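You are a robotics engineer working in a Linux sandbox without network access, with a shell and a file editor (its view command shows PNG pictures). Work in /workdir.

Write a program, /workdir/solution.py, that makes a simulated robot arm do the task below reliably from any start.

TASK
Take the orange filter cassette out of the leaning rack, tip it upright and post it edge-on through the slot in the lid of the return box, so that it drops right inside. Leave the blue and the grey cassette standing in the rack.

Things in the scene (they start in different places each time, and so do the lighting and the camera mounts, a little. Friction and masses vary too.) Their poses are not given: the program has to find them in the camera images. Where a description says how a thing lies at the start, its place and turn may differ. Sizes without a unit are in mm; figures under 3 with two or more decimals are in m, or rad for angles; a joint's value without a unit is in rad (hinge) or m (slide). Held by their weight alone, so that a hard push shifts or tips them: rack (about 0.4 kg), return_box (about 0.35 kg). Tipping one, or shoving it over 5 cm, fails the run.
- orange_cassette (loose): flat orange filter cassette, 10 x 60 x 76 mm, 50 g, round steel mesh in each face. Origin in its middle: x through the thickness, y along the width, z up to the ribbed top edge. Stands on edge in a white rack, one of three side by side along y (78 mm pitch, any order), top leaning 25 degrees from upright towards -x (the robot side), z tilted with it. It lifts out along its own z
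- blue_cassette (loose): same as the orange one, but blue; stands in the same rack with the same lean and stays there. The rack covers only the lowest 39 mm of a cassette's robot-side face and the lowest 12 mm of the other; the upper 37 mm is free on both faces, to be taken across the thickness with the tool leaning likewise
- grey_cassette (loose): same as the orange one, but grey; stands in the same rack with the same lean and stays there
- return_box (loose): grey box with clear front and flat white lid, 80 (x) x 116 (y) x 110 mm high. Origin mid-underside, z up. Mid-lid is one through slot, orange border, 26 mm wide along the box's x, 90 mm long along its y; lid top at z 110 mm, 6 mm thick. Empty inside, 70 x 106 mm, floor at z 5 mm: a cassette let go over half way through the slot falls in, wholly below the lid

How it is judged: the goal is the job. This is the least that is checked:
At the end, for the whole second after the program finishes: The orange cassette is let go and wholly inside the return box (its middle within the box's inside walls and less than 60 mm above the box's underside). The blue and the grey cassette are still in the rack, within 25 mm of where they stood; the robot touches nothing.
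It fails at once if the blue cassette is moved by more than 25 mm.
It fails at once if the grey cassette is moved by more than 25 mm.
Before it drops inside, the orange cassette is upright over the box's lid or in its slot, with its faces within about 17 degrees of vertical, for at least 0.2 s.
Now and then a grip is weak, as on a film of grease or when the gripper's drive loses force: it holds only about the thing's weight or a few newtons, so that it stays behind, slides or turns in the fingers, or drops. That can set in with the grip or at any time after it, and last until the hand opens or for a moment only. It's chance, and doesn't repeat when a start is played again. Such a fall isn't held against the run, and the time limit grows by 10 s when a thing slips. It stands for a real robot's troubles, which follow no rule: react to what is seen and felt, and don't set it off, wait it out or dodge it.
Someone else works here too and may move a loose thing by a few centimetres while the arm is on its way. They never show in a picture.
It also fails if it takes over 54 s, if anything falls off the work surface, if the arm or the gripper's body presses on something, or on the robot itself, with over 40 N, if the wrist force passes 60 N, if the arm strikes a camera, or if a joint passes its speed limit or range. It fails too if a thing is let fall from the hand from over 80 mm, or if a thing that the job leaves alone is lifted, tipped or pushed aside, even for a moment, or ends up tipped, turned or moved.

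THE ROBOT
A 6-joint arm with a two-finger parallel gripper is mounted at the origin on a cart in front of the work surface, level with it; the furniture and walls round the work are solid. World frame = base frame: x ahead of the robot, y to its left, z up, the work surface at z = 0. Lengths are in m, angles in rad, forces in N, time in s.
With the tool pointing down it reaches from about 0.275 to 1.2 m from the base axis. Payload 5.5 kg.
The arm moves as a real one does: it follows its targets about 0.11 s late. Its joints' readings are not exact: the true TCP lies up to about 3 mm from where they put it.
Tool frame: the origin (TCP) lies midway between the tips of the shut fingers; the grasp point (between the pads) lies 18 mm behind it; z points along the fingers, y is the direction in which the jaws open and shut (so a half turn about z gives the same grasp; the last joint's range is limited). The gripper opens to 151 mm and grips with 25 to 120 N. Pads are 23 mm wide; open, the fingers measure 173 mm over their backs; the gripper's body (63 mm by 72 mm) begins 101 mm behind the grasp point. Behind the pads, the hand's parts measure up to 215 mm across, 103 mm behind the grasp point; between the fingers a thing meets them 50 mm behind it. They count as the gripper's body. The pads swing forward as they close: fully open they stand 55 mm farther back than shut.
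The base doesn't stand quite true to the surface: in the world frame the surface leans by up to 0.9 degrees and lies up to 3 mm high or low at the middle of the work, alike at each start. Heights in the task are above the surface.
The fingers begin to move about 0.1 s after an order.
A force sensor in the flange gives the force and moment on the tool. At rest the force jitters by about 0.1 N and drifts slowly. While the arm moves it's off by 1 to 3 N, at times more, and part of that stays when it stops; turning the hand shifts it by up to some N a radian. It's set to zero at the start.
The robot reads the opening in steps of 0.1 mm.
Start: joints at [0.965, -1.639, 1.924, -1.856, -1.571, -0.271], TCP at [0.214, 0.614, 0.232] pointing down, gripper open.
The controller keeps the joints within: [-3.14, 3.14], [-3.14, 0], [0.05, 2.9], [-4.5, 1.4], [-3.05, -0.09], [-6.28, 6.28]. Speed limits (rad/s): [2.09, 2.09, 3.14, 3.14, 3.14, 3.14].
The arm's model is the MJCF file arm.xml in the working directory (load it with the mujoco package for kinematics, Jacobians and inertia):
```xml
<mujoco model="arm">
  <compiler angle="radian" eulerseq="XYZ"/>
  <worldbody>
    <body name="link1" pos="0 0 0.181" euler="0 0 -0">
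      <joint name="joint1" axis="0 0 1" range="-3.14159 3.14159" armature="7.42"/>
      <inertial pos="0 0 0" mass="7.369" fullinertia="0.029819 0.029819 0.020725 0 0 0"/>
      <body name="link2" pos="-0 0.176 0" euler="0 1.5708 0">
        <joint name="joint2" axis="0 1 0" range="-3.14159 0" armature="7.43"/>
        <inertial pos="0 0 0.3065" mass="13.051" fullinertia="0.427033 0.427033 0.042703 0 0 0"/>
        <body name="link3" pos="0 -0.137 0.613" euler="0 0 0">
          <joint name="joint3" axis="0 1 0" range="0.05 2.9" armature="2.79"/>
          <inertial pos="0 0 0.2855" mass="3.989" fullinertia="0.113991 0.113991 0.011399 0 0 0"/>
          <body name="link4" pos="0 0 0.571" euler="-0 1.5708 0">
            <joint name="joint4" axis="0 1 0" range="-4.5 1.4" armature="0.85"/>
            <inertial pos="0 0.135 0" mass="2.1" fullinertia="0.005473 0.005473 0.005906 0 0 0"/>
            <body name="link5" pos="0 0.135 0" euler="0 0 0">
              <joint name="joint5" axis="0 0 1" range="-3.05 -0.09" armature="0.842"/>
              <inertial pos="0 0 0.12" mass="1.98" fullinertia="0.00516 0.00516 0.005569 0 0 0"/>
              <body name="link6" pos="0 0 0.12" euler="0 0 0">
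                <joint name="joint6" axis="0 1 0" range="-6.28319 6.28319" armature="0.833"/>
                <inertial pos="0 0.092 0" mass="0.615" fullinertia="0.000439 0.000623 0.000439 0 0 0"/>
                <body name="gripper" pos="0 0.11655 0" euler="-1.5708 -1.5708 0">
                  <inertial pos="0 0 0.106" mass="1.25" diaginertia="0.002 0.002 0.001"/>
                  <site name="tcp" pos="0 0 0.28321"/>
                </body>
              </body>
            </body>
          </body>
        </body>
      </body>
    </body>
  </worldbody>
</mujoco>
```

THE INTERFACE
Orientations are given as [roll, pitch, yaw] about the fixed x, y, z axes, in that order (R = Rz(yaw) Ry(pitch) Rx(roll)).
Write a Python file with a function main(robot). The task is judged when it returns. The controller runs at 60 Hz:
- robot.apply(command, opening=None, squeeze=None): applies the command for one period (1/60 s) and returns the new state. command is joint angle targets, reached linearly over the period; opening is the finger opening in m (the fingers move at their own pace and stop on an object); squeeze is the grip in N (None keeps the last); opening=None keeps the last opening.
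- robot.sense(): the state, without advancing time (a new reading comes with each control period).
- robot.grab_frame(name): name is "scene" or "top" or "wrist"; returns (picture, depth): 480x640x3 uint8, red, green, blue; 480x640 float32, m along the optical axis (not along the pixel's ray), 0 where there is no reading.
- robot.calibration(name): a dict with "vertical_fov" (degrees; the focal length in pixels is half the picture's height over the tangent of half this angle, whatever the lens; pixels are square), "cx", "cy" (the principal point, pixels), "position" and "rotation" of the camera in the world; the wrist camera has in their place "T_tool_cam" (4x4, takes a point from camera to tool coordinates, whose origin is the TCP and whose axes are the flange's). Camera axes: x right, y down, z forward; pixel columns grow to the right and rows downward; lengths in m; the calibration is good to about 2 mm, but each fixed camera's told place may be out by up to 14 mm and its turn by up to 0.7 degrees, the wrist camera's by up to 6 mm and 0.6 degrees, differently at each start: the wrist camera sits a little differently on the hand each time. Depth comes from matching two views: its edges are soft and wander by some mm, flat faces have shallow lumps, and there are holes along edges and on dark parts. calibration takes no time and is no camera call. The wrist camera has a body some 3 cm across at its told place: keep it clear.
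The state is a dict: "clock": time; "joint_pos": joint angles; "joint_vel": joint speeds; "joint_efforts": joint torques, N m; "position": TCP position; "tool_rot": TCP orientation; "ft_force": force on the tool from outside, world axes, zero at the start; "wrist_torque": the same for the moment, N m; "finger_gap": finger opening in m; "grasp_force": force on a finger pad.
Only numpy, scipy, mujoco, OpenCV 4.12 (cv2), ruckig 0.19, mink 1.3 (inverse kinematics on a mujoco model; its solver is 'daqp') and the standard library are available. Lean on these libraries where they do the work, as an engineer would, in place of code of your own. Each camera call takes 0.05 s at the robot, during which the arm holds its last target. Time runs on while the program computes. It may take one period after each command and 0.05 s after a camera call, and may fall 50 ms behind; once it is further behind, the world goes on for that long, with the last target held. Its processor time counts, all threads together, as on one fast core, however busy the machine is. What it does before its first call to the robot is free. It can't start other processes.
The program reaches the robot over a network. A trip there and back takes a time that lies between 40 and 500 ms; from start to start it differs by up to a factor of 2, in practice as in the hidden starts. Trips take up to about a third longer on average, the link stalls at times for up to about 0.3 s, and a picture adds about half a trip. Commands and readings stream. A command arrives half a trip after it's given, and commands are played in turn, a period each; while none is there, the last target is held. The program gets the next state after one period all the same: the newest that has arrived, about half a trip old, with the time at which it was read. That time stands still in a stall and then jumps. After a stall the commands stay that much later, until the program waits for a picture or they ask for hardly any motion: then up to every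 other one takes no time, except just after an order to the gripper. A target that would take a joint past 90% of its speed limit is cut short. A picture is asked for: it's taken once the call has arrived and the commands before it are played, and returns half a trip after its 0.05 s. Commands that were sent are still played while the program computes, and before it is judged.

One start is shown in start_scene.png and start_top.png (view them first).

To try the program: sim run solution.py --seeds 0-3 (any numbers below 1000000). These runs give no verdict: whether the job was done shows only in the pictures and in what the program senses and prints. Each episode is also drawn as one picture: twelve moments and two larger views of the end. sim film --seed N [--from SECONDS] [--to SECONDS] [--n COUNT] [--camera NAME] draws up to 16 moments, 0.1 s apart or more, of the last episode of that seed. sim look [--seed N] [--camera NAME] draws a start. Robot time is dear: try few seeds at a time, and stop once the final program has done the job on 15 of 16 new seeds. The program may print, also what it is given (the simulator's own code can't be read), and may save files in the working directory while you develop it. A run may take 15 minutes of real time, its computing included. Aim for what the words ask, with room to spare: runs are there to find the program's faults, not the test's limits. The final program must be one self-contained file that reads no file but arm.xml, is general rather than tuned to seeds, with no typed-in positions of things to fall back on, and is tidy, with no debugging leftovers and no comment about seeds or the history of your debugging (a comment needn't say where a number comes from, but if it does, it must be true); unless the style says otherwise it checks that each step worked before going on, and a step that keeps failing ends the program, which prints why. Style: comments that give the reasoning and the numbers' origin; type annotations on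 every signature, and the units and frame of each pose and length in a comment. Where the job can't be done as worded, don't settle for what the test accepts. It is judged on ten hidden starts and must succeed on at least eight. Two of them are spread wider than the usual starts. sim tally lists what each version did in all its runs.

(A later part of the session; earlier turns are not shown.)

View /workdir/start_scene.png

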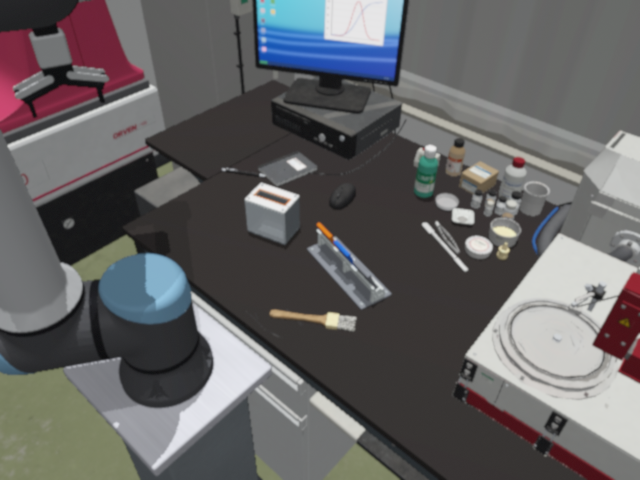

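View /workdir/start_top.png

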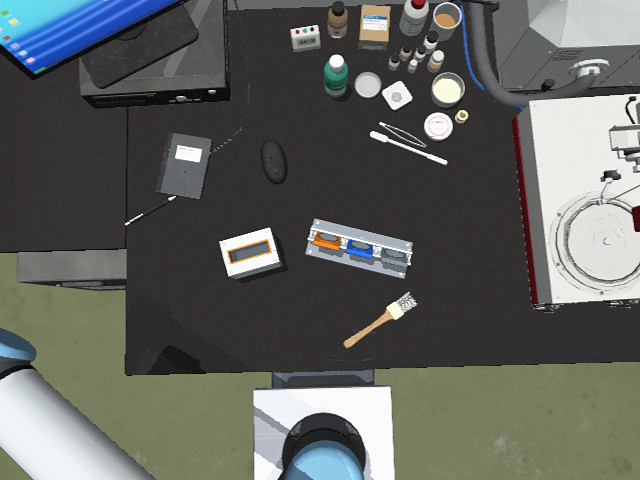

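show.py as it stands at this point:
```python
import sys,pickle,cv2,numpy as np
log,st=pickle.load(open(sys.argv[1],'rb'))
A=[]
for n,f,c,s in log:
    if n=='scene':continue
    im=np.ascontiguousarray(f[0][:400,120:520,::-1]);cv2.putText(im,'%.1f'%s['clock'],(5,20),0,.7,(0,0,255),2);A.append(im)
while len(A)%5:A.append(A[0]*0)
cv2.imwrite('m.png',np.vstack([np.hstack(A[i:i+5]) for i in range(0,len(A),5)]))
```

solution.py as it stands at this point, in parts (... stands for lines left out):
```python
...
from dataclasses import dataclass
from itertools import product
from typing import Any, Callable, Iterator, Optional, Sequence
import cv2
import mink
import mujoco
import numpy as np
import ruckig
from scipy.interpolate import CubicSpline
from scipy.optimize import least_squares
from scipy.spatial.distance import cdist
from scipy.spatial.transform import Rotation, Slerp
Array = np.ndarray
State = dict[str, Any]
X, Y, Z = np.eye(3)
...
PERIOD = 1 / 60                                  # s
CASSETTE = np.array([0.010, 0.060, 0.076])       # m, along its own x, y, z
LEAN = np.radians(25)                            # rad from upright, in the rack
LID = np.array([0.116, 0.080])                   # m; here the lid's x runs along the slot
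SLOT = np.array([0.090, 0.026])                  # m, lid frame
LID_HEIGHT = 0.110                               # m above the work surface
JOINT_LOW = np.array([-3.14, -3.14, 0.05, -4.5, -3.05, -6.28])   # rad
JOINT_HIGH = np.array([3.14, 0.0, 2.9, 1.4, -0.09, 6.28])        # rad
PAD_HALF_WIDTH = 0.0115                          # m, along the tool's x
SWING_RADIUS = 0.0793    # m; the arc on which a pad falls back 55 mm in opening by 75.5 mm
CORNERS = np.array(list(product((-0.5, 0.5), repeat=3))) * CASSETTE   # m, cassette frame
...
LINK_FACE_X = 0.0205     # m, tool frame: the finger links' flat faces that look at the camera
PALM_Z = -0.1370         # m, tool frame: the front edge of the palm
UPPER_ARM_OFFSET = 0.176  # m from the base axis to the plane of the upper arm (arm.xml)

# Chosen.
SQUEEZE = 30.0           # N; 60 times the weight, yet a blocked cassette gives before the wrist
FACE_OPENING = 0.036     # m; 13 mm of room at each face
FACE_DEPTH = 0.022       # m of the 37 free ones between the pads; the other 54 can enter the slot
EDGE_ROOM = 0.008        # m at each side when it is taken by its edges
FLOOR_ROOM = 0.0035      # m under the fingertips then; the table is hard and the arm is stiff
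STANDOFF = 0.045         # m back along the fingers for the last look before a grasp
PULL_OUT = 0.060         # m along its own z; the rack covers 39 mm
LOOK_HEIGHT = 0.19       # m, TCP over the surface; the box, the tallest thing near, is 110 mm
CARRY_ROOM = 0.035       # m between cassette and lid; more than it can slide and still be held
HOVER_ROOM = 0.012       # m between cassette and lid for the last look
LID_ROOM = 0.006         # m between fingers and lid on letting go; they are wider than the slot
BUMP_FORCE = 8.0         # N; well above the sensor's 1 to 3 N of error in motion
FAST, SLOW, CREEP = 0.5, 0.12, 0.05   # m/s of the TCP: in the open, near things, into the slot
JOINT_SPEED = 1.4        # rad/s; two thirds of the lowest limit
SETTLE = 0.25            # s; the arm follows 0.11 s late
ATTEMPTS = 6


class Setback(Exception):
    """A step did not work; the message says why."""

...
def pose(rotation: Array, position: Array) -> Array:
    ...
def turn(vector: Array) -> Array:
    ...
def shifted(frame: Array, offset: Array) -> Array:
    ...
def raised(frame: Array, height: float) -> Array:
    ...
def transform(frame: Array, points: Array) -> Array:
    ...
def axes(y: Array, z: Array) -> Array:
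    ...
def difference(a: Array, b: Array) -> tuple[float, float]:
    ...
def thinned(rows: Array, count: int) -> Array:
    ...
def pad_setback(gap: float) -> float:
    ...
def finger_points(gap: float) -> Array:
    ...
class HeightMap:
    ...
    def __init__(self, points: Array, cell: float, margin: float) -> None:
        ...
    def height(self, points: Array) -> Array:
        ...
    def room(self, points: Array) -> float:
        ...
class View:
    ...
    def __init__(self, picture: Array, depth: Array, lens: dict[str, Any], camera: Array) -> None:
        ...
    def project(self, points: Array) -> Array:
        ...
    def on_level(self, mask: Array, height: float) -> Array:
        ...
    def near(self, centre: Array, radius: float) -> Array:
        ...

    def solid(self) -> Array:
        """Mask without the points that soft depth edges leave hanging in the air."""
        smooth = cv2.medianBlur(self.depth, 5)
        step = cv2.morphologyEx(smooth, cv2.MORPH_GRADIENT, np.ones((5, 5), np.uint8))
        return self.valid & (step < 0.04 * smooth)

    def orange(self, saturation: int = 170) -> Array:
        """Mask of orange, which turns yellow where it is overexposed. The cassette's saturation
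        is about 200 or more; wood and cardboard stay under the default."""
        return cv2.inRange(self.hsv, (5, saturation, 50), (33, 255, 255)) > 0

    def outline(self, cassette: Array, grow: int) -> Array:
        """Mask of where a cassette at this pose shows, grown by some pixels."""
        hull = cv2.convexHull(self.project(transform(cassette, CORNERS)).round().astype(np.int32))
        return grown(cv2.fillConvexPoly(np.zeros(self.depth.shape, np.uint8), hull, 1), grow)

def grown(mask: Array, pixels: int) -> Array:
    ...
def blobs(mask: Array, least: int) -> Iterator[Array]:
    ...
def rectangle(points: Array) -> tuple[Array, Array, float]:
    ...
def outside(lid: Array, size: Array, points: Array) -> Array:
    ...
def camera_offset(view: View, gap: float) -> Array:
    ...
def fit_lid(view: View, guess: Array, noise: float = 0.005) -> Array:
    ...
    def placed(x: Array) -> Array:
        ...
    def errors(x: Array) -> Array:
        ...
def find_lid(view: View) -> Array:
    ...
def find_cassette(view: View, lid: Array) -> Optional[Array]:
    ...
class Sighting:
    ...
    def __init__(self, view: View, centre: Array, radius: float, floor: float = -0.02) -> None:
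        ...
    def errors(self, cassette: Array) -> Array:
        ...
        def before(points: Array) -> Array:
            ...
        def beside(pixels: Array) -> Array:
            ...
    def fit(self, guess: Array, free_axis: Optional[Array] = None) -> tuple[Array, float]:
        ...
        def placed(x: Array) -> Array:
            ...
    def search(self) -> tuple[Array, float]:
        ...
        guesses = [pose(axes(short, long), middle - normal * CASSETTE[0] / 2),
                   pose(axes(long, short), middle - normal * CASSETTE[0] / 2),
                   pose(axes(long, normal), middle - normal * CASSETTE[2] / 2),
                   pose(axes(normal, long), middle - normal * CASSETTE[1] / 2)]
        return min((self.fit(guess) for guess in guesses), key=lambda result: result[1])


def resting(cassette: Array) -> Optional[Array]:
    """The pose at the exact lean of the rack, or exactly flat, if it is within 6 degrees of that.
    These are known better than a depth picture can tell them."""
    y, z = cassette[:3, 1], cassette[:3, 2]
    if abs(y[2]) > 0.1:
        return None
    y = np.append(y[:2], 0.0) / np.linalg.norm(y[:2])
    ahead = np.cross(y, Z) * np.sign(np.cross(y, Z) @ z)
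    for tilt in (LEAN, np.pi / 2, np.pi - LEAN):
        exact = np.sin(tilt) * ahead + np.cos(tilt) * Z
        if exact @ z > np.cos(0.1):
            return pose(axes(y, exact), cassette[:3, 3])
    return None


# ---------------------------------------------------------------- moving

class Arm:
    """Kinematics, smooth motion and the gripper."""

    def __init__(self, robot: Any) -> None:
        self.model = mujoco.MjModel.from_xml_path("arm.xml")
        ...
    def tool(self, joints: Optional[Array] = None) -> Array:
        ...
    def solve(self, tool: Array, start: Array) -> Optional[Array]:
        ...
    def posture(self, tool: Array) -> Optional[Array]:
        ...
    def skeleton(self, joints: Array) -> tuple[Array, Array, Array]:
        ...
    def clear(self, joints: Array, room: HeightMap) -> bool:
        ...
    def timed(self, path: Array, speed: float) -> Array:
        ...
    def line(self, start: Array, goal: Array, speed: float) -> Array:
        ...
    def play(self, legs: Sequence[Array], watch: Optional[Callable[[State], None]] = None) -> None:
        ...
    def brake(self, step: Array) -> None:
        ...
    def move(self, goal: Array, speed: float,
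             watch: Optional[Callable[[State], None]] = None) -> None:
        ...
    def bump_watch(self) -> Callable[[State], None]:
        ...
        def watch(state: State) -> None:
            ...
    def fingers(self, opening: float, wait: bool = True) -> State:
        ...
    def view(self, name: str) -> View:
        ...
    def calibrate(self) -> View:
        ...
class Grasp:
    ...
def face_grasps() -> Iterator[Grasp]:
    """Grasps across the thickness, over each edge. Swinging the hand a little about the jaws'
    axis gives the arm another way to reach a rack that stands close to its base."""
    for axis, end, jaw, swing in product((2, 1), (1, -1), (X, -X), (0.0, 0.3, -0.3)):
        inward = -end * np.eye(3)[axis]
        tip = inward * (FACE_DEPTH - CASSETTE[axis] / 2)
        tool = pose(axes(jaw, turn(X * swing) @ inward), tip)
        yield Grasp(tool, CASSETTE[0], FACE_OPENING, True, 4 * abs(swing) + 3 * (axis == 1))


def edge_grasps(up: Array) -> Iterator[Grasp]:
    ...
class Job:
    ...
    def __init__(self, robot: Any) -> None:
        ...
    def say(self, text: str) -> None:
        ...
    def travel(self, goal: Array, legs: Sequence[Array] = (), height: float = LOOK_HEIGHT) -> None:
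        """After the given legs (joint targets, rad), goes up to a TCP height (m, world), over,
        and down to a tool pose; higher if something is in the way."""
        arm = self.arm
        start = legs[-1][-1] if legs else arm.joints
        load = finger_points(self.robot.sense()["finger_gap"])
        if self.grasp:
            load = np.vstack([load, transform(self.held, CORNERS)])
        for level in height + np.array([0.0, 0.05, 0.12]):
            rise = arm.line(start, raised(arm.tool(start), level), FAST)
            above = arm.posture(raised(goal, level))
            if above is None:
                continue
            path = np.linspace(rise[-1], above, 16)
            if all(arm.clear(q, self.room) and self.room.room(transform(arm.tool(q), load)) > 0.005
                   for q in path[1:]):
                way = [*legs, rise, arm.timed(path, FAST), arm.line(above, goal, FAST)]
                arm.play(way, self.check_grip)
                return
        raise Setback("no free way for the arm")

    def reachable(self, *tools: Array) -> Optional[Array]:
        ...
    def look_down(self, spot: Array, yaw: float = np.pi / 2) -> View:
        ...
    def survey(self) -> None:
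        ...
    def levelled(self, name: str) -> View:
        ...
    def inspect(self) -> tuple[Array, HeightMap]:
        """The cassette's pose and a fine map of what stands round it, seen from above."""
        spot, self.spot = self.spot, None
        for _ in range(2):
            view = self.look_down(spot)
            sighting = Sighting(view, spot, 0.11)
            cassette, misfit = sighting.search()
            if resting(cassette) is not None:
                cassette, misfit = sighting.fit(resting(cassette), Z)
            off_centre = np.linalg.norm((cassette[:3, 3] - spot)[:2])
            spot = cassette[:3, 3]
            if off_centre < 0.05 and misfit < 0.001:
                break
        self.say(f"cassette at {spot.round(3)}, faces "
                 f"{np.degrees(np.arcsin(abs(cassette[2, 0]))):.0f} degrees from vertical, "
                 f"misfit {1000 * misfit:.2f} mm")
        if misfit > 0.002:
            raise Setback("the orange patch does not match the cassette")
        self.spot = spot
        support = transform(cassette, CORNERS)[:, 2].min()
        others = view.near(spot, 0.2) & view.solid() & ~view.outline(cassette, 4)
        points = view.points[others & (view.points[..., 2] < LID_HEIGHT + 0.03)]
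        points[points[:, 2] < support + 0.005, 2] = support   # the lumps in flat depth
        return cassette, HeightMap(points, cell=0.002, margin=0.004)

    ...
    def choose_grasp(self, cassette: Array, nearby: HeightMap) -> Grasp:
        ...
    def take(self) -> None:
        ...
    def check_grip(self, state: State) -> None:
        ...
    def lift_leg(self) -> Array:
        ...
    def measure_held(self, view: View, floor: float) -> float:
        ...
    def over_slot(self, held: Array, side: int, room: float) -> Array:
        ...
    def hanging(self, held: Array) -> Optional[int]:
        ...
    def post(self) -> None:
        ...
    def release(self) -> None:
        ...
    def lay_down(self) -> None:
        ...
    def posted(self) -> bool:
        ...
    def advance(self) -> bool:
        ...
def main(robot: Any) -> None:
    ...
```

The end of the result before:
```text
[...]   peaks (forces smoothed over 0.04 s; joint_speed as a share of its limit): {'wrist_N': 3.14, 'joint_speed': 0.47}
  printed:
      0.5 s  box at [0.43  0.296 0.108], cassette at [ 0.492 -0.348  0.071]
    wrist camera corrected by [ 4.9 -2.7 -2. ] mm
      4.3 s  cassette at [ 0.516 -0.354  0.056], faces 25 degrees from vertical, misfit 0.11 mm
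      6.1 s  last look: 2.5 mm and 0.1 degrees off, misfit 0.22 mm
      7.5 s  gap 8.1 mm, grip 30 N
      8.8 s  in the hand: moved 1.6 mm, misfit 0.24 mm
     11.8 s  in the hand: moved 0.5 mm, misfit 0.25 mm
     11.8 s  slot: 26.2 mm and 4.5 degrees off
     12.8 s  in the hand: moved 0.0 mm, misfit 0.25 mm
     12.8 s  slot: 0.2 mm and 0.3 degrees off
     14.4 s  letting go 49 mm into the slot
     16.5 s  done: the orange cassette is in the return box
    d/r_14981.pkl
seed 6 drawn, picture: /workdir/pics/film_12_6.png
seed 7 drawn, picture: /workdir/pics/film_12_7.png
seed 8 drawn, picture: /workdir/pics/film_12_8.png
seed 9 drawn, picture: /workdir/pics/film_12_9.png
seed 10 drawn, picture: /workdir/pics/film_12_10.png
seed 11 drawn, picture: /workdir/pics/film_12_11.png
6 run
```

```bash
cd /workdir; python show.py d/r_21176.pkl; python -c "
import pickle,numpy as np,cv2
l,st=pickle.load(open('d/r_21176.pkl','rb'))
im,d=l[7][1];zz=cv2.applyColorMap(np.clip((d-.25)/.2*255,0,255).astype('u1'),cv2.COLORMAP_JET); zz[d==0]=0
s=cv2.cvtColor(im,cv2.COLOR_RGB2HSV)
print(s[130,300:345].tolist())
cv2.imwrite('m2.png',cv2.resize(np.hstack([im[40:220,250:400,::-1],zz[40:220,250:400]]),None,fx=4,fy=4,interpolation=0))"
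```

View /workdir/m2.png

View /workdir/pics/film_12_9.png

```text
[[110, 3, 248], [110, 3, 248], [120, 2, 248], [120, 2, 248], [110, 3, 248], [120, 2, 248], [11, 11, 246], [19, 156, 247], [19, 159, 247], [18, 151, 245], [15, 118, 221], [111, 24, 140], [113, 22, 140], [117, 20, 139], [115, 20, 139], [115, 21, 136], [114, 20, 129], [113, 18, 128], [120, 16, 127], [114, 20, 129], [117, 18, 128], [124, 15, 123], [7, 58, 136], [10, 149, 199], [12, 169, 238], [15, 168, 247], [17, 164, 247], [18, 161, 247], [18, 159, 247], [19, 157, 247], [19, 156, 247], [18, 156, 240], [9, 145, 187], [9, 128, 167], [8, 70, 138], [120, 14, 128], [113, 18, 129], [113, 18, 129], [117, 18, 128], [113, 18, 128], [117, 18, 127], [13, 86, 177], [19, 155, 247], [20, 154, 247], [20, 123, 247]]
```

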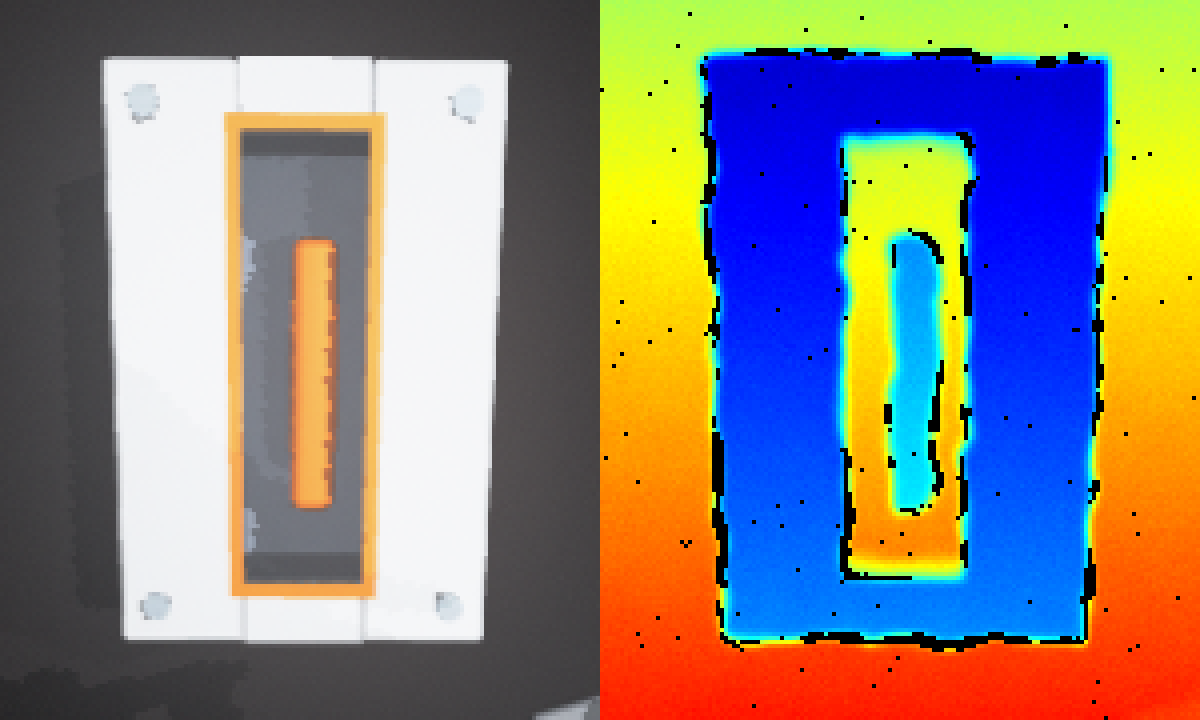

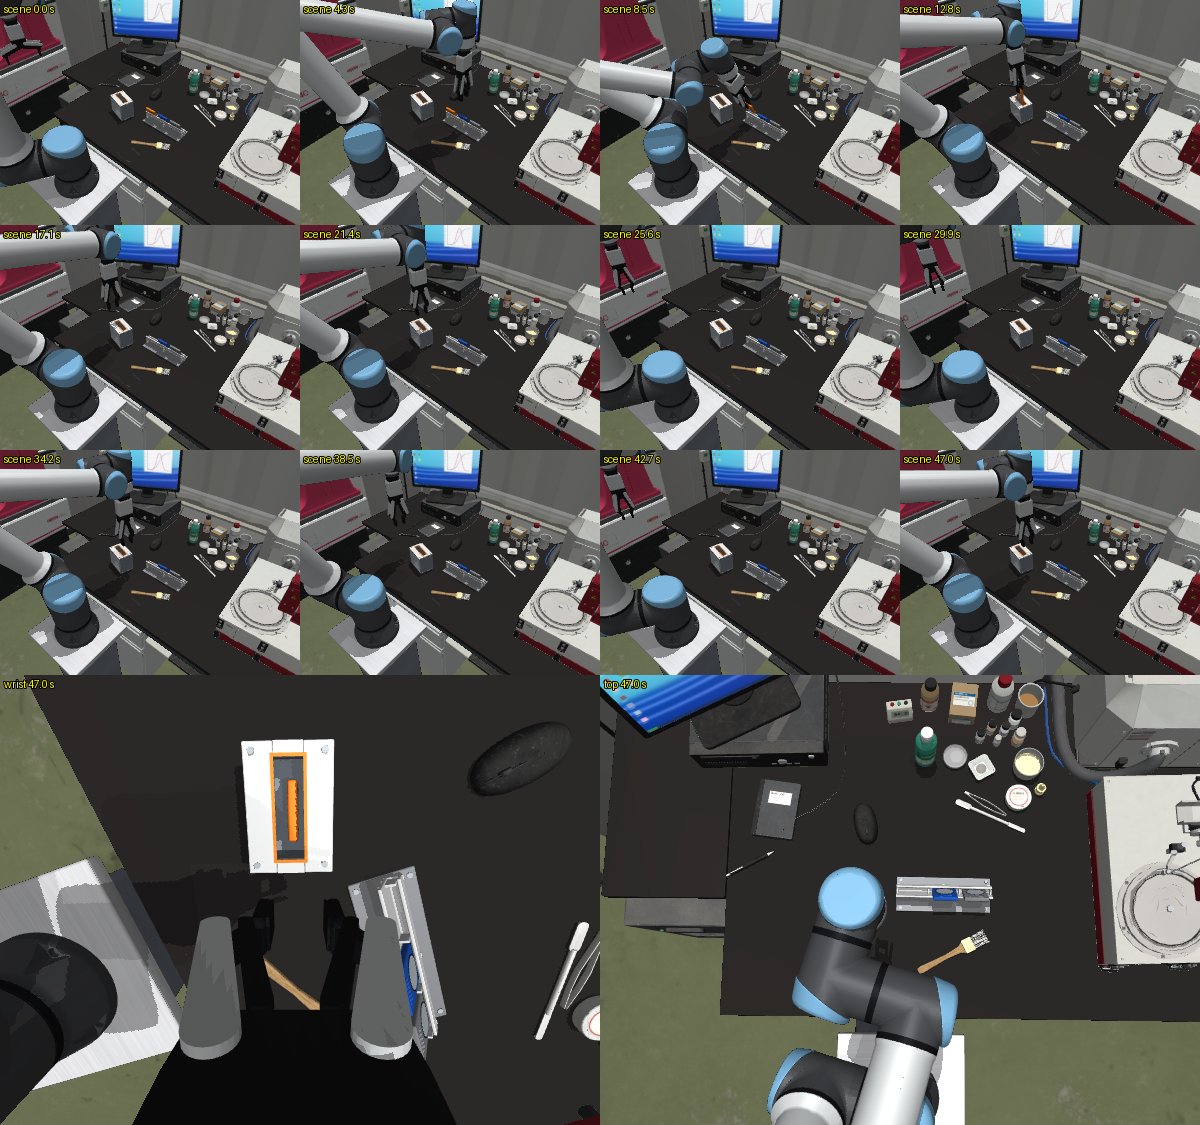

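```bash
cd /workdir; cat > v4.py <<'E'
import pickle,numpy as np,cv2,glob
from solution import *
for fn in glob.glob('d/r_*.pkl'):
  l,st=pickle.load(open(fn,'rb'));print(fn)
  for n,f,c,s in l[:8]:
    if n=='scene':continue
    cam=pose(Rotation.from_euler('xyz',s['tool_rot']).as_matrix(),s['position'])@c['T_tool_cam'] if n=='wrist' else pose(Rotation.from_euler('xyz',c['rotation']).as_matrix(),c['position'])
    v=View(*f,c,cam);m=grown(v.orange(70),-1)&v.valid&(v.points[...,0]<.75)&(v.points[...,2]>-.03)
    r=[]
    for b in blobs(m,150 if n=='wrist' else 60): r.append('z%d H%d S%s'%(np.median(v.points[b][:,2])*1000,np.median(v.hsv[b][:,0]),np.percentile(v.hsv[b][:,1],[5,50,95]).astype(int)))
    print('  ',n,r)
E
python v4.py
```

```text
d/r_14981.pkl
   top ['z3 H17 S[102 107 114]', 'z69 H13 S[208 214 223]']
   wrist ['z83 H15 S[255 255 255]']
   wrist ['z89 H15 S[255 255 255]']
   wrist ['z143 H15 S[252 255 255]']
   wrist ['z216 H15 S[252 255 255]', 'z107 H17 S[219 255 255]']
   wrist ['z199 H15 S[252 255 255]', 'z108 H17 S[219 255 255]']
   wrist ['z81 H15 S[240 255 255]', 'z107 H17 S[212 255 255]', 'z108 H17 S[221 255 255]']
d/r_31742.pkl
   top ['z3 H16 S[103 108 114]', 'z71 H13 S[198 209 217]']
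   wrist ['z82 H14 S[245 255 255]', 'z8 H22 S[ 84  86 119]']
   wrist ['z7 H17 S[ 84 114 122]', 'z85 H14 S[247 255 255]']
   wrist ['z7 H17 S[ 84 114 123]', 'z139 H14 S[247 255 255]']
   wrist ['z218 H20 S[238 255 255]', 'z6 H17 S[ 92 105 112]', 'z108 H21 S[182 255 255]']
   wrist ['z197 H20 S[239 255 255]', 'z7 H17 S[ 93 105 111]']
   wrist ['z44 H17 S[198 255 255]', 'z9 H22 S[ 78  93 112]']
d/r_36964.pkl
   top ['z7 H17 S[101 107 115]', 'z68 H16 S[198 209 225]']
   wrist ['z86 H15 S[248 255 255]']
   wrist ['z90 H15 S[245 255 255]']
   wrist ['z144 H15 S[244 255 255]']
   wrist ['z220 H16 S[235 249 255]']
   wrist ['z202 H16 S[235 248 255]']
   wrist ['z86 H22 S[164 225 255]']
d/r_22766.pkl
   top ['z4 H16 S[ 99 104 111]', 'z78 H15 S[190 198 204]']
   wrist ['z16 H18 S[ 87 103 113]', 'z92 H19 S[255 255 255]']
   wrist ['z16 H21 S[ 78  97 112]', 'z96 H18 S[252 255 255]']
   wrist ['z16 H21 S[ 78  96 112]', 'z150 H18 S[252 255 255]']
   wrist ['z222 H16 S[223 255 255]']
   wrist ['z207 H17 S[251 255 255]']
   wrist ['z116 H20 S[196 222 238]', 'z89 H19 S[225 247 255]']
d/r_17197.pkl
   top ['z9 H17 S[105 112 122]', 'z75 H16 S[199 210 226]']
   wrist ['z85 H14 S[255 255 255]', 'z9 H16 S[118 125 130]']
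   wrist ['z10 H16 S[119 124 132]', 'z90 H15 S[255 255 255]']
   wrist ['z10 H16 S[120 125 133]', 'z144 H15 S[251 255 255]']
   wrist ['z219 H20 S[249 255 255]', 'z10 H16 S[ 81 112 120]']
   wrist ['z201 H23 S[252 255 255]', 'z9 H16 S[ 88 109 117]']
   wrist ['z201 H24 S[255 255 255]', 'z8 H16 S[ 86 109 117]', 'z108 H30 S[165 225 255]']
d/r_41468.pkl
   top ['z3 H18 S[ 95 103 115]', 'z66 H16 S[189 209 226]']
   wrist ['z4 H21 S[ 78  94 109]', 'z81 H15 S[202 215 241]']
   wrist ['z5 H17 S[ 75 107 113]', 'z86 H16 S[183 212 234]']
   wrist ['z6 H17 S[ 77 108 116]', 'z140 H14 S[187 228 255]']
   wrist ['z211 H12 S[163 206 237]', 'z6 H17 S[103 110 115]']
   wrist ['z194 H12 S[155 203 235]', 'z6 H17 S[103 110 117]', 'z103 H15 S[181 194 205]']
   wrist ['z6 H17 S[104 112 119]', 'z75 H17 S[192 198 209]', 'z104 H18 S[177 190 196]']
d/r_18503.pkl
   top ['z-2 H17 S[100 108 116]', 'z71 H15 S[192 207 225]']
   wrist ['z7 H17 S[ 82 115 123]', 'z83 H14 S[246 255 255]']
   wrist ['z8 H17 S[113 118 126]', 'z88 H14 S[246 255 255]']
   wrist ['z8 H17 S[113 118 126]', 'z143 H14 S[243 255 255]']
   wrist ['z212 H17 S[238 255 255]', 'z6 H19 S[ 76 102 113]', 'z104 H17 S[176 223 238]']
   wrist ['z196 H17 S[237 255 255]', 'z6 H21 S[ 74 100 112]']
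   wrist ['z7 H19 S[ 96 108 118]', 'z78 H15 S[225 237 255]', 'z105 H15 S[195 220 235]']
d/r_21176.pkl
   top ['z2 H17 S[104 110 117]', 'z74 H14 S[199 212 227]']
   wrist ['z89 H14 S[182 197 216]', 'z14 H17 S[100 107 113]']
   wrist ['z14 H18 S[100 107 116]', 'z96 H12 S[163 197 217]', 'z116 H22 S[135 138 147]']
   wrist ['z14 H17 S[103 111 119]', 'z150 H12 S[162 210 236]', 'z116 H20 S[144 147 157]']
   wrist ['z220 H13 S[151 198 228]']
   wrist ['z203 H12 S[115 183 224]', 'z111 H17 S[159 166 177]']
   wrist ['z14 H17 S[106 112 120]', 'z85 H17 S[149 162 171]', 'z114 H19 S[152 159 177]']
```

```bash
cd /workdir; cat > ed.py <<'E'
s=open('solution.py').read()
def rep(a,b):
    global s
    assert s.count(a)==1,a
    s=s.replace(a,b)
def save(): open('solution.py','w').write(s)
E
python - <<'E'
from ed import *
rep('''    def orange(self, saturation: int = 170) -> Array:
        """Mask of orange, which turns yellow where it is overexposed. The cassette's saturation
        is about 200 or more; wood and cardboard stay under the default."""
        return cv2.inRange(self.hsv, (5, saturation, 50), (33, 255, 255)) > 0
''','''    def orange(self, saturation: int = 148) -> Array:
        """Mask of orange. The cassette's saturation is about 200 and that of wood at most 135;
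        in glare the cassette turns paler and yellow, but is then near full brightness."""
        return (cv2.inRange(self.hsv, (5, saturation, 50), (33, 255, 255))
                | cv2.inRange(self.hsv, (5, saturation - 22, 238), (33, 255, 255))) > 0
''')
rep("HOVER_ROOM = 0.012 ","HOVER_ROOM = 0.007 ")
save()
E
cat > tail_drop.py <<'E'

class Drop(Rec):
    n=None; op=None
    def apply(s,q,**k):
        if k.get('opening') is not None: s.op=k['opening']
        if s.n is not None:
            s.n+=1
            if s.n==s.N: k['opening']=.016; print('DROP at',s.r.sense()['position'].round(3))
            if s.n==s.N+14: k['opening']=s.op
        st=Rec.apply(s,q,**k)
        if s.n is None and st['grasp_force']>15: s.n=0
        return st
Rec0=Rec
def main(robot):
    import pickle
    r=Drop(robot); key=int(abs(robot.calibration('top')['position'][0])*1e6%1e5); r.N=PLAN[key]
    try: _main(r)
    finally:
        n='d/x_%d.pkl'%key; pickle.dump((r.log,np.array(r.st)),open(n,'wb')); print(n)
E
python - <<'E'
import pickle,numpy as np,cv2,glob
from solution import *
for fn in glob.glob('d/r_*.pkl'):
  l,st=pickle.load(open(fn,'rb'));r=[]
  for n,f,c,s in l[:8]:
    if n=='scene':continue
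    cam=pose(Rotation.from_euler('xyz',s['tool_rot']).as_matrix(),s['position'])@c['T_tool_cam'] if n=='wrist' else pose(Rotation.from_euler('xyz',c['rotation']).as_matrix(),c['position'])
    v=View(*f,c,cam);m=v.orange()&v.valid
    r.append((int((m&(v.points[...,2]<.02)&(v.points[...,0]<.75)).sum()),int((m&(v.points[...,0]>.75)).sum())))
  print(fn,r)
E
(cat solution.py tail_rec.py tail_drop.py; echo "PLAN={41468:150,36964:165}") > dev.py; sim run dev.py --seeds 4,7
```

```text
d/r_14981.pkl [(4, 18), (0, 0), (0, 0), (0, 0), (0, 0), (0, 0), (0, 0)]
d/r_31742.pkl [(1, 15), (1, 0), (0, 0), (0, 0), (0, 0), (0, 0), (9, 0)]
d/r_36964.pkl [(3, 17), (0, 0), (0, 0), (1, 0), (0, 0), (0, 0), (0, 0)]
d/r_22766.pkl [(0, 15), (0, 0), (0, 3), (0, 10), (0, 0), (0, 0), (0, 0)]
d/r_17197.pkl [(0, 20), (0, 0), (0, 23), (0, 20), (0, 0), (0, 0), (0, 0)]
d/r_41468.pkl [(2, 18), (0, 0), (0, 85), (0, 73), (0, 1), (0, 0), (0, 0)]
d/r_18503.pkl [(0, 17), (0, 0), (0, 0), (0, 0), (0, 178), (0, 0), (0, 0)]
d/r_21176.pkl [(1, 18), (0, 0), (0, 37), (0, 61), (0, 0), (0, 0), (0, 0)]
seed 4: ran (16.93 s, 0.26 s of it while the program computed)
  peaks (forces smoothed over 0.04 s; joint_speed as a share of its limit): {'wrist_N': 6.23, 'joint_speed': 0.46}
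  printed:
      0.6 s  box at [0.449 0.207 0.107], cassette at [ 0.583 -0.069  0.07 ]
    wrist camera corrected by [-0.4 -0.6 -4.5] mm
      3.6 s  cassette at [ 0.602 -0.073  0.056], faces 25 degrees from vertical, misfit 0.12 mm
      5.6 s  last look: 1.0 mm and 0.1 degrees off, misfit 0.24 mm
      7.1 s  gap 8.2 mm, grip 31 N
      8.3 s  in the hand: moved 0.2 mm, misfit 0.21 mm
    DROP at [0.532 0.084 0.188]
     10.6 s  setback: the cassette slipped out of the fingers
     13.1 s  box at [0.45  0.208 0.105], cassette at None
     15.6 s  done: the orange cassette is in the return box
    d/x_41468.pkl
seed 7: ran (27.59 s, 0.36 s of it while the program computed)
  peaks (forces smoothed over 0.04 s; joint_speed as a share of its limit): {'wrist_N': 6.28, 'joint_speed': 0.42}
  printed:
      0.5 s  box at [0.385 0.332 0.107], cassette at [ 0.593 -0.284  0.066]
    wrist camera corrected by [0.3 1.  1.9] mm
      4.0 s  cassette at [ 0.596 -0.291  0.055], faces 25 degrees from vertical, misfit 0.13 mm
      6.0 s  last look: 2.0 mm and 0.2 degrees off, misfit 0.22 mm
      7.4 s  gap 8.1 mm, grip 32 N
      8.7 s  in the hand: moved 1.2 mm, misfit 0.24 mm
    DROP at [ 0.588 -0.007  0.189]
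     10.9 s  setback: the cassette slipped out of the fingers
     13.2 s  box at [0.385 0.332 0.107], cassette at [0.535 0.312 0.045]
     15.4 s  cassette at [0.535 0.305 0.032], faces 7 degrees from vertical, misfit 0.16 mm
     17.2 s  last look: 2.6 mm and 0.8 degrees off, misfit 0.72 mm
     18.6 s  gap 8.1 mm, grip 33 N
     19.9 s  in the hand: moved 1.3 mm, misfit 0.27 mm
     21.9 s  in the hand: moved 0.5 mm, misfit 0.26 mm
     21.9 s  slot: 22.3 mm and 1.2 degrees off
     22.9 s  in the hand: moved 0.2 mm, misfit 0.24 mm
     22.9 s  slot: 0.7 mm and 0.7 degrees off
     24.2 s  letting go 32 mm into the slot
     26.2 s  done: the orange cassette is in the return box
    d/x_36964.pkl
seed 4 drawn, picture: /workdir/pics/film_14_4.png
seed 7 drawn, picture: /workdir/pics/film_14_7.png
2 run
```

```bash
cd /workdir; python show.py d/x_36964.pkl; sim film --seed 7 --from 9.8 --to 11.3 --n 16
```

View /workdir/m.png

View /workdir/pics/film_14_4.png

```text
picture: /workdir/pics/part_0_7.png
```

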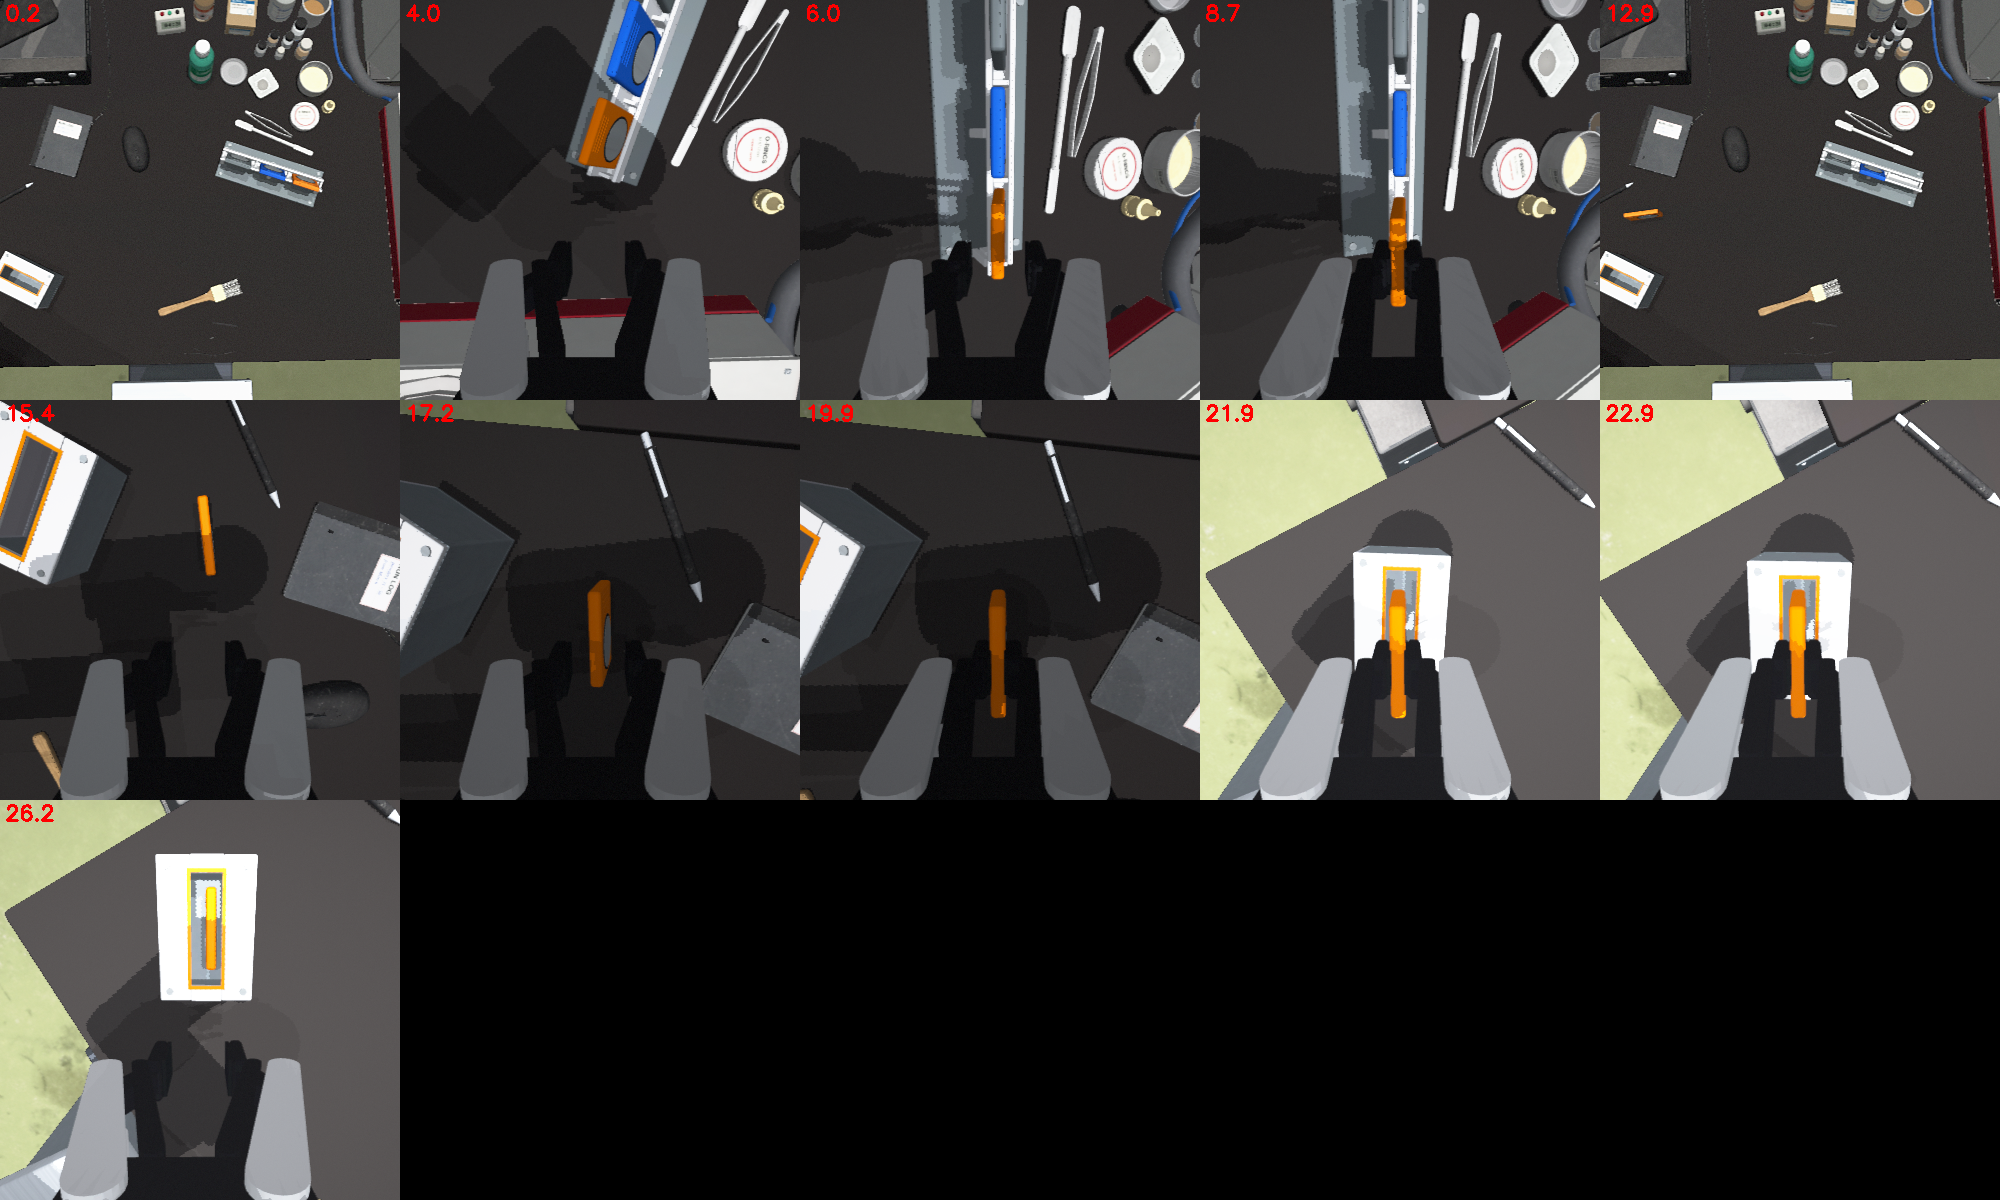

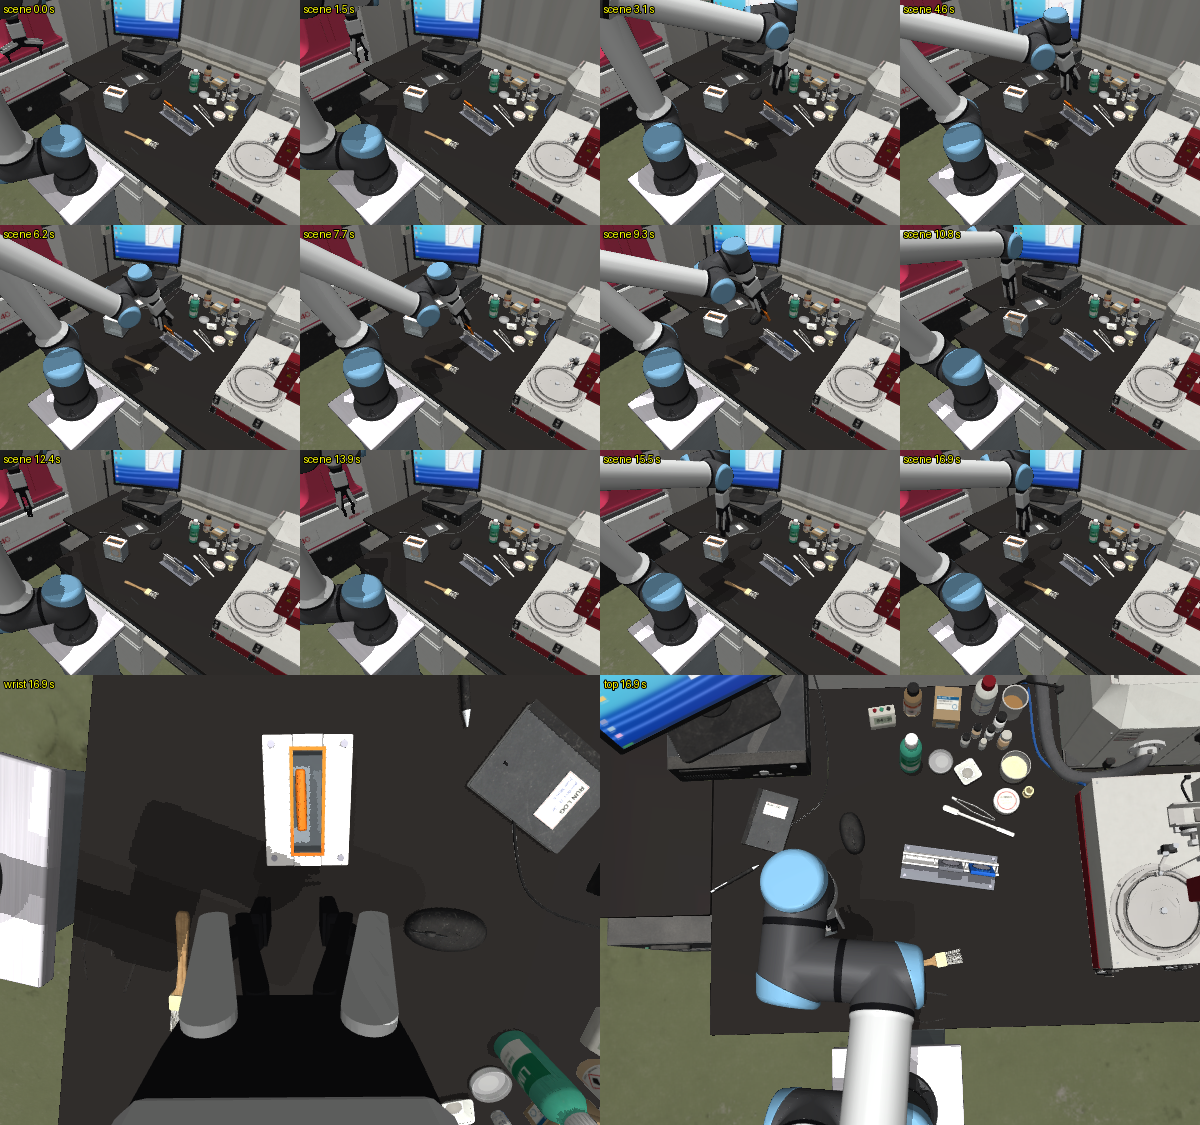

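```bash
cd /workdir; python - <<'E'
from ed import *
import ed
a=ed.s.index("def resting("); b=ed.s.index("# ---------------------------------------------------------------- moving")
rep(ed.s[a:b],'''def resting(cassette: Array) -> Optional[Array]:
    """The pose turned to sit exactly in the rack, lie flat or stand on an edge, if it nearly does.
    These tilts are known better than a depth picture tells them, above all one of an edge."""
    up = cassette[2, :3]   # the world's z in the cassette's frame
    ways = [([np.sin(LEAN), 0, np.cos(LEAN)], 0.12), (X, 0.07), (Y, 0.2), (Z, 0.2)]   # within rad
    for way, tolerance in ways:
        exact = np.copysign(way, up)
        if exact @ up > np.cos(tolerance):
            return pose(cassette[:3, :3] @ turn(np.cross(exact, up)), cassette[:3, 3])
    return None


''')
rep('''            if resting(cassette) is not None:
                cassette, misfit = sighting.fit(resting(cassette), Z)
''','''            at_rest = resting(cassette)
            if at_rest is not None:
                cassette, misfit = sighting.fit(at_rest, Z)
''')
rep('''FACE_DEPTH = 0.022       # m of the 37 free ones between the pads; the other 54 can enter the slot
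''','''FACE_SHARE = 0.29        # of its height between the pads: 22 of the 37 mm that the rack leaves free
''')
rep("tip = inward * (FACE_DEPTH - CASSETTE[axis] / 2)","tip = inward * (FACE_SHARE - 0.5) * CASSETTE[axis]")
rep('''FAST, SLOW, CREEP = 0.5, 0.12, 0.05   # m/s of the TCP: in the open, near things, into the slot
''','''FAST, SLOW, CREEP = 0.5, 0.12, 0.05   # m/s of the TCP: in the open, near things, into the slot
CARRY = 0.3              # m/s with the cassette, so that a slip does not fling it off the table
''')
rep('''        load = finger_points(self.robot.sense()["finger_gap"])
        if self.grasp:
            load = np.vstack([load, transform(self.held, CORNERS)])
''','''        load, speed = finger_points(self.robot.sense()["finger_gap"]), FAST
        if self.grasp:
            load, speed = np.vstack([load, transform(self.held, CORNERS)]), CARRY
''')
rep("raised(arm.tool(start), level), FAST)","raised(arm.tool(start), level), speed)")
rep("arm.timed(path, FAST), arm.line(above, goal, FAST)]","arm.timed(path, speed), arm.line(above, goal, speed)]")
save()
E
python -c "
from solution import *
R=Rotation.from_euler('xyz',[2,21,40],degrees=True).as_matrix();print(resting(pose(R,X))[2],np.sin(LEAN))
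R=Rotation.from_euler('xyz',[182,92,40],degrees=True).as_matrix();print(resting(pose(R,X))[2])"
(cat solution.py tail_rec.py tail_drop.py; echo "PLAN={18503:135,31742:100,14981:28}") > dev.py; sim run dev.py --seeds 5,10,11
```

```text
[-4.22556205e-01  3.20913147e-05  9.06336721e-01  0.00000000e+00] 0.42261826174069944
[-1.00000000e+00  2.47379407e-07  7.08401936e-06  0.00000000e+00]
seed 5: ran (43.82 s, 0.24 s of it while the program computed)
  peaks (forces smoothed over 0.04 s; joint_speed as a share of its limit): {'wrist_N': 7.64, 'joint_speed': 0.44}
  printed:
      0.8 s  box at [0.567 0.173 0.105], cassette at [ 0.56  -0.217  0.076]
    wrist camera corrected by [-3.6 -1.9 -1.9] mm
      4.2 s  cassette at [ 0.572 -0.222  0.055], faces 25 degrees from vertical, misfit 0.12 mm
      6.1 s  last look: 1.9 mm and 0.3 degrees off, misfit 0.22 mm
      7.6 s  gap 8.1 mm, grip 31 N
      8.9 s  in the hand: moved 1.4 mm, misfit 0.21 mm
    DROP at [ 0.545 -0.2    0.194]
     10.8 s  setback: the cassette slipped out of the fingers
     13.6 s  box at [0.567 0.171 0.105], cassette at [0.63  0.054 0.021]
     16.4 s  cassette at [0.621 0.055 0.016], faces 74 degrees from vertical, misfit 0.21 mm
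     18.4 s  last look: 2.0 mm and 0.2 degrees off, misfit 0.19 mm
     19.8 s  gap 74.8 mm, grip 32 N
     28.1 s  cassette at [0.5   0.035 0.005], faces 90 degrees from vertical, misfit 0.26 mm
     30.4 s  last look: 3.3 mm and 0.2 degrees off, misfit 0.16 mm
     31.9 s  gap 58.0 mm, grip 31 N
     33.2 s  in the hand: moved 1.5 mm, misfit 0.19 mm
     36.6 s  in the hand: moved 0.4 mm, misfit 0.18 mm
     36.6 s  slot: 22.9 mm and 3.2 degrees off
     37.8 s  in the hand: moved 0.9 mm, misfit 0.17 mm
     37.8 s  slot: 0.9 mm and 0.5 degrees off
     39.3 s  letting go 45 mm into the slot
     42.4 s  done: the orange cassette is in the return box
    d/x_18503.pkl
seed 10: ran (55.54 s, 0.29 s of it while the program computed)
  peaks (forces smoothed over 0.04 s; joint_speed as a share of its limit): {'wrist_N': 14.55, 'joint_speed': 0.46}
  printed:
    /workdir/dev.py:728: RuntimeWarning: invalid value encountered in arcsin
      f"{np.degrees(np.arcsin(abs(cassette[2, 0]))):.0f} degrees from vertical, "
      0.6 s  box at [0.506 0.33  0.111], cassette at [ 0.498 -0.27   0.066]
    wrist camera corrected by [ 3.9  3.2 -3.2] mm
      4.2 s  cassette at [ 0.505 -0.283  0.056], faces 25 degrees from vertical, misfit 0.12 mm
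      6.2 s  last look: 1.4 mm and 0.2 degrees off, misfit 0.17 mm
      7.8 s  gap 8.2 mm, grip 30 N
      9.1 s  in the hand: moved 0.8 mm, misfit 0.20 mm
    DROP at [ 0.475 -0.269  0.129]
     10.3 s  setback: the cassette slipped out of the fingers
     13.9 s  box at [0.507 0.33  0.111], cassette at [ 0.469 -0.249  0.009]
     17.5 s  cassette at [ 0.458 -0.256  0.008], faces 84 degrees from vertical, misfit 0.20 mm
     20.1 s  last look: 1.6 mm and 0.2 degrees off, misfit 0.17 mm
     21.6 s  gap 58.6 mm, grip 31 N
     29.1 s  setback: the hand bumped into something
     37.8 s  cassette at [ 0.338 -0.278  0.003], faces nan degrees from vertical, misfit 0.25 mm
     40.0 s  last look: 2.7 mm and 0.1 degrees off, misfit 0.18 mm
     41.5 s  gap 58.0 mm, grip 30 N
     42.8 s  in the hand: moved 1.6 mm, misfit 0.21 mm
     48.3 s  in the hand: moved 0.6 mm, misfit 0.20 mm
     48.3 s  slot: 26.9 mm and 1.0 degrees off
     49.3 s  in the hand: moved 0.2 mm, misfit 0.16 mm
     49.3 s  slot: 0.9 mm and 0.3 degrees off
     50.8 s  letting go 46 mm into the slot
     54.2 s  done: the orange cassette is in the return box
    d/x_31742.pkl
seed 11: ran (24.9 s, 0.34 s of it while the program computed)
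  peaks (forces smoothed over 0.04 s; joint_speed as a share of its limit): {'wrist_N': 4.68, 'joint_speed': 0.43}
  printed:
      0.5 s  box at [0.43  0.296 0.108], cassette at [ 0.492 -0.348  0.07 ]
    wrist camera corrected by [ 4.9 -2.7 -2. ] mm
      4.3 s  cassette at [ 0.516 -0.354  0.056], faces 25 degrees from vertical, misfit 0.10 mm
      6.1 s  last look: 2.3 mm and 0.6 degrees off, misfit 0.26 mm
      7.5 s  gap 8.1 mm, grip 32 N
    DROP at [ 0.507 -0.351  0.071]
      8.4 s  setback: the cassette slipped out of the fingers
     10.2 s  cassette at [ 0.515 -0.358  0.056], faces 25 degrees from vertical, misfit 0.15 mm
     12.1 s  last look: 2.5 mm and 1.0 degrees off, misfit 0.40 mm
     13.6 s  gap 8.2 mm, grip 30 N
     14.8 s  in the hand: moved 1.8 mm, misfit 0.25 mm
     18.8 s  in the hand: moved 0.4 mm, misfit 0.26 mm
     18.8 s  slot: 30.1 mm and 3.3 degrees off
     19.8 s  in the hand: moved 0.4 mm, misfit 0.26 mm
     19.8 s  slot: 0.5 mm and 1.5 degrees off
     21.4 s  letting go 48 mm into the slot
     23.5 s  done: the orange cassette is in the return box
    d/x_14981.pkl
seed 5 drawn, picture: /workdir/pics/film_17_5.png
seed 10 drawn, picture: /workdir/pics/film_17_10.png
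seed 11 drawn, picture: /workdir/pics/film_17_11.png
3 run
```

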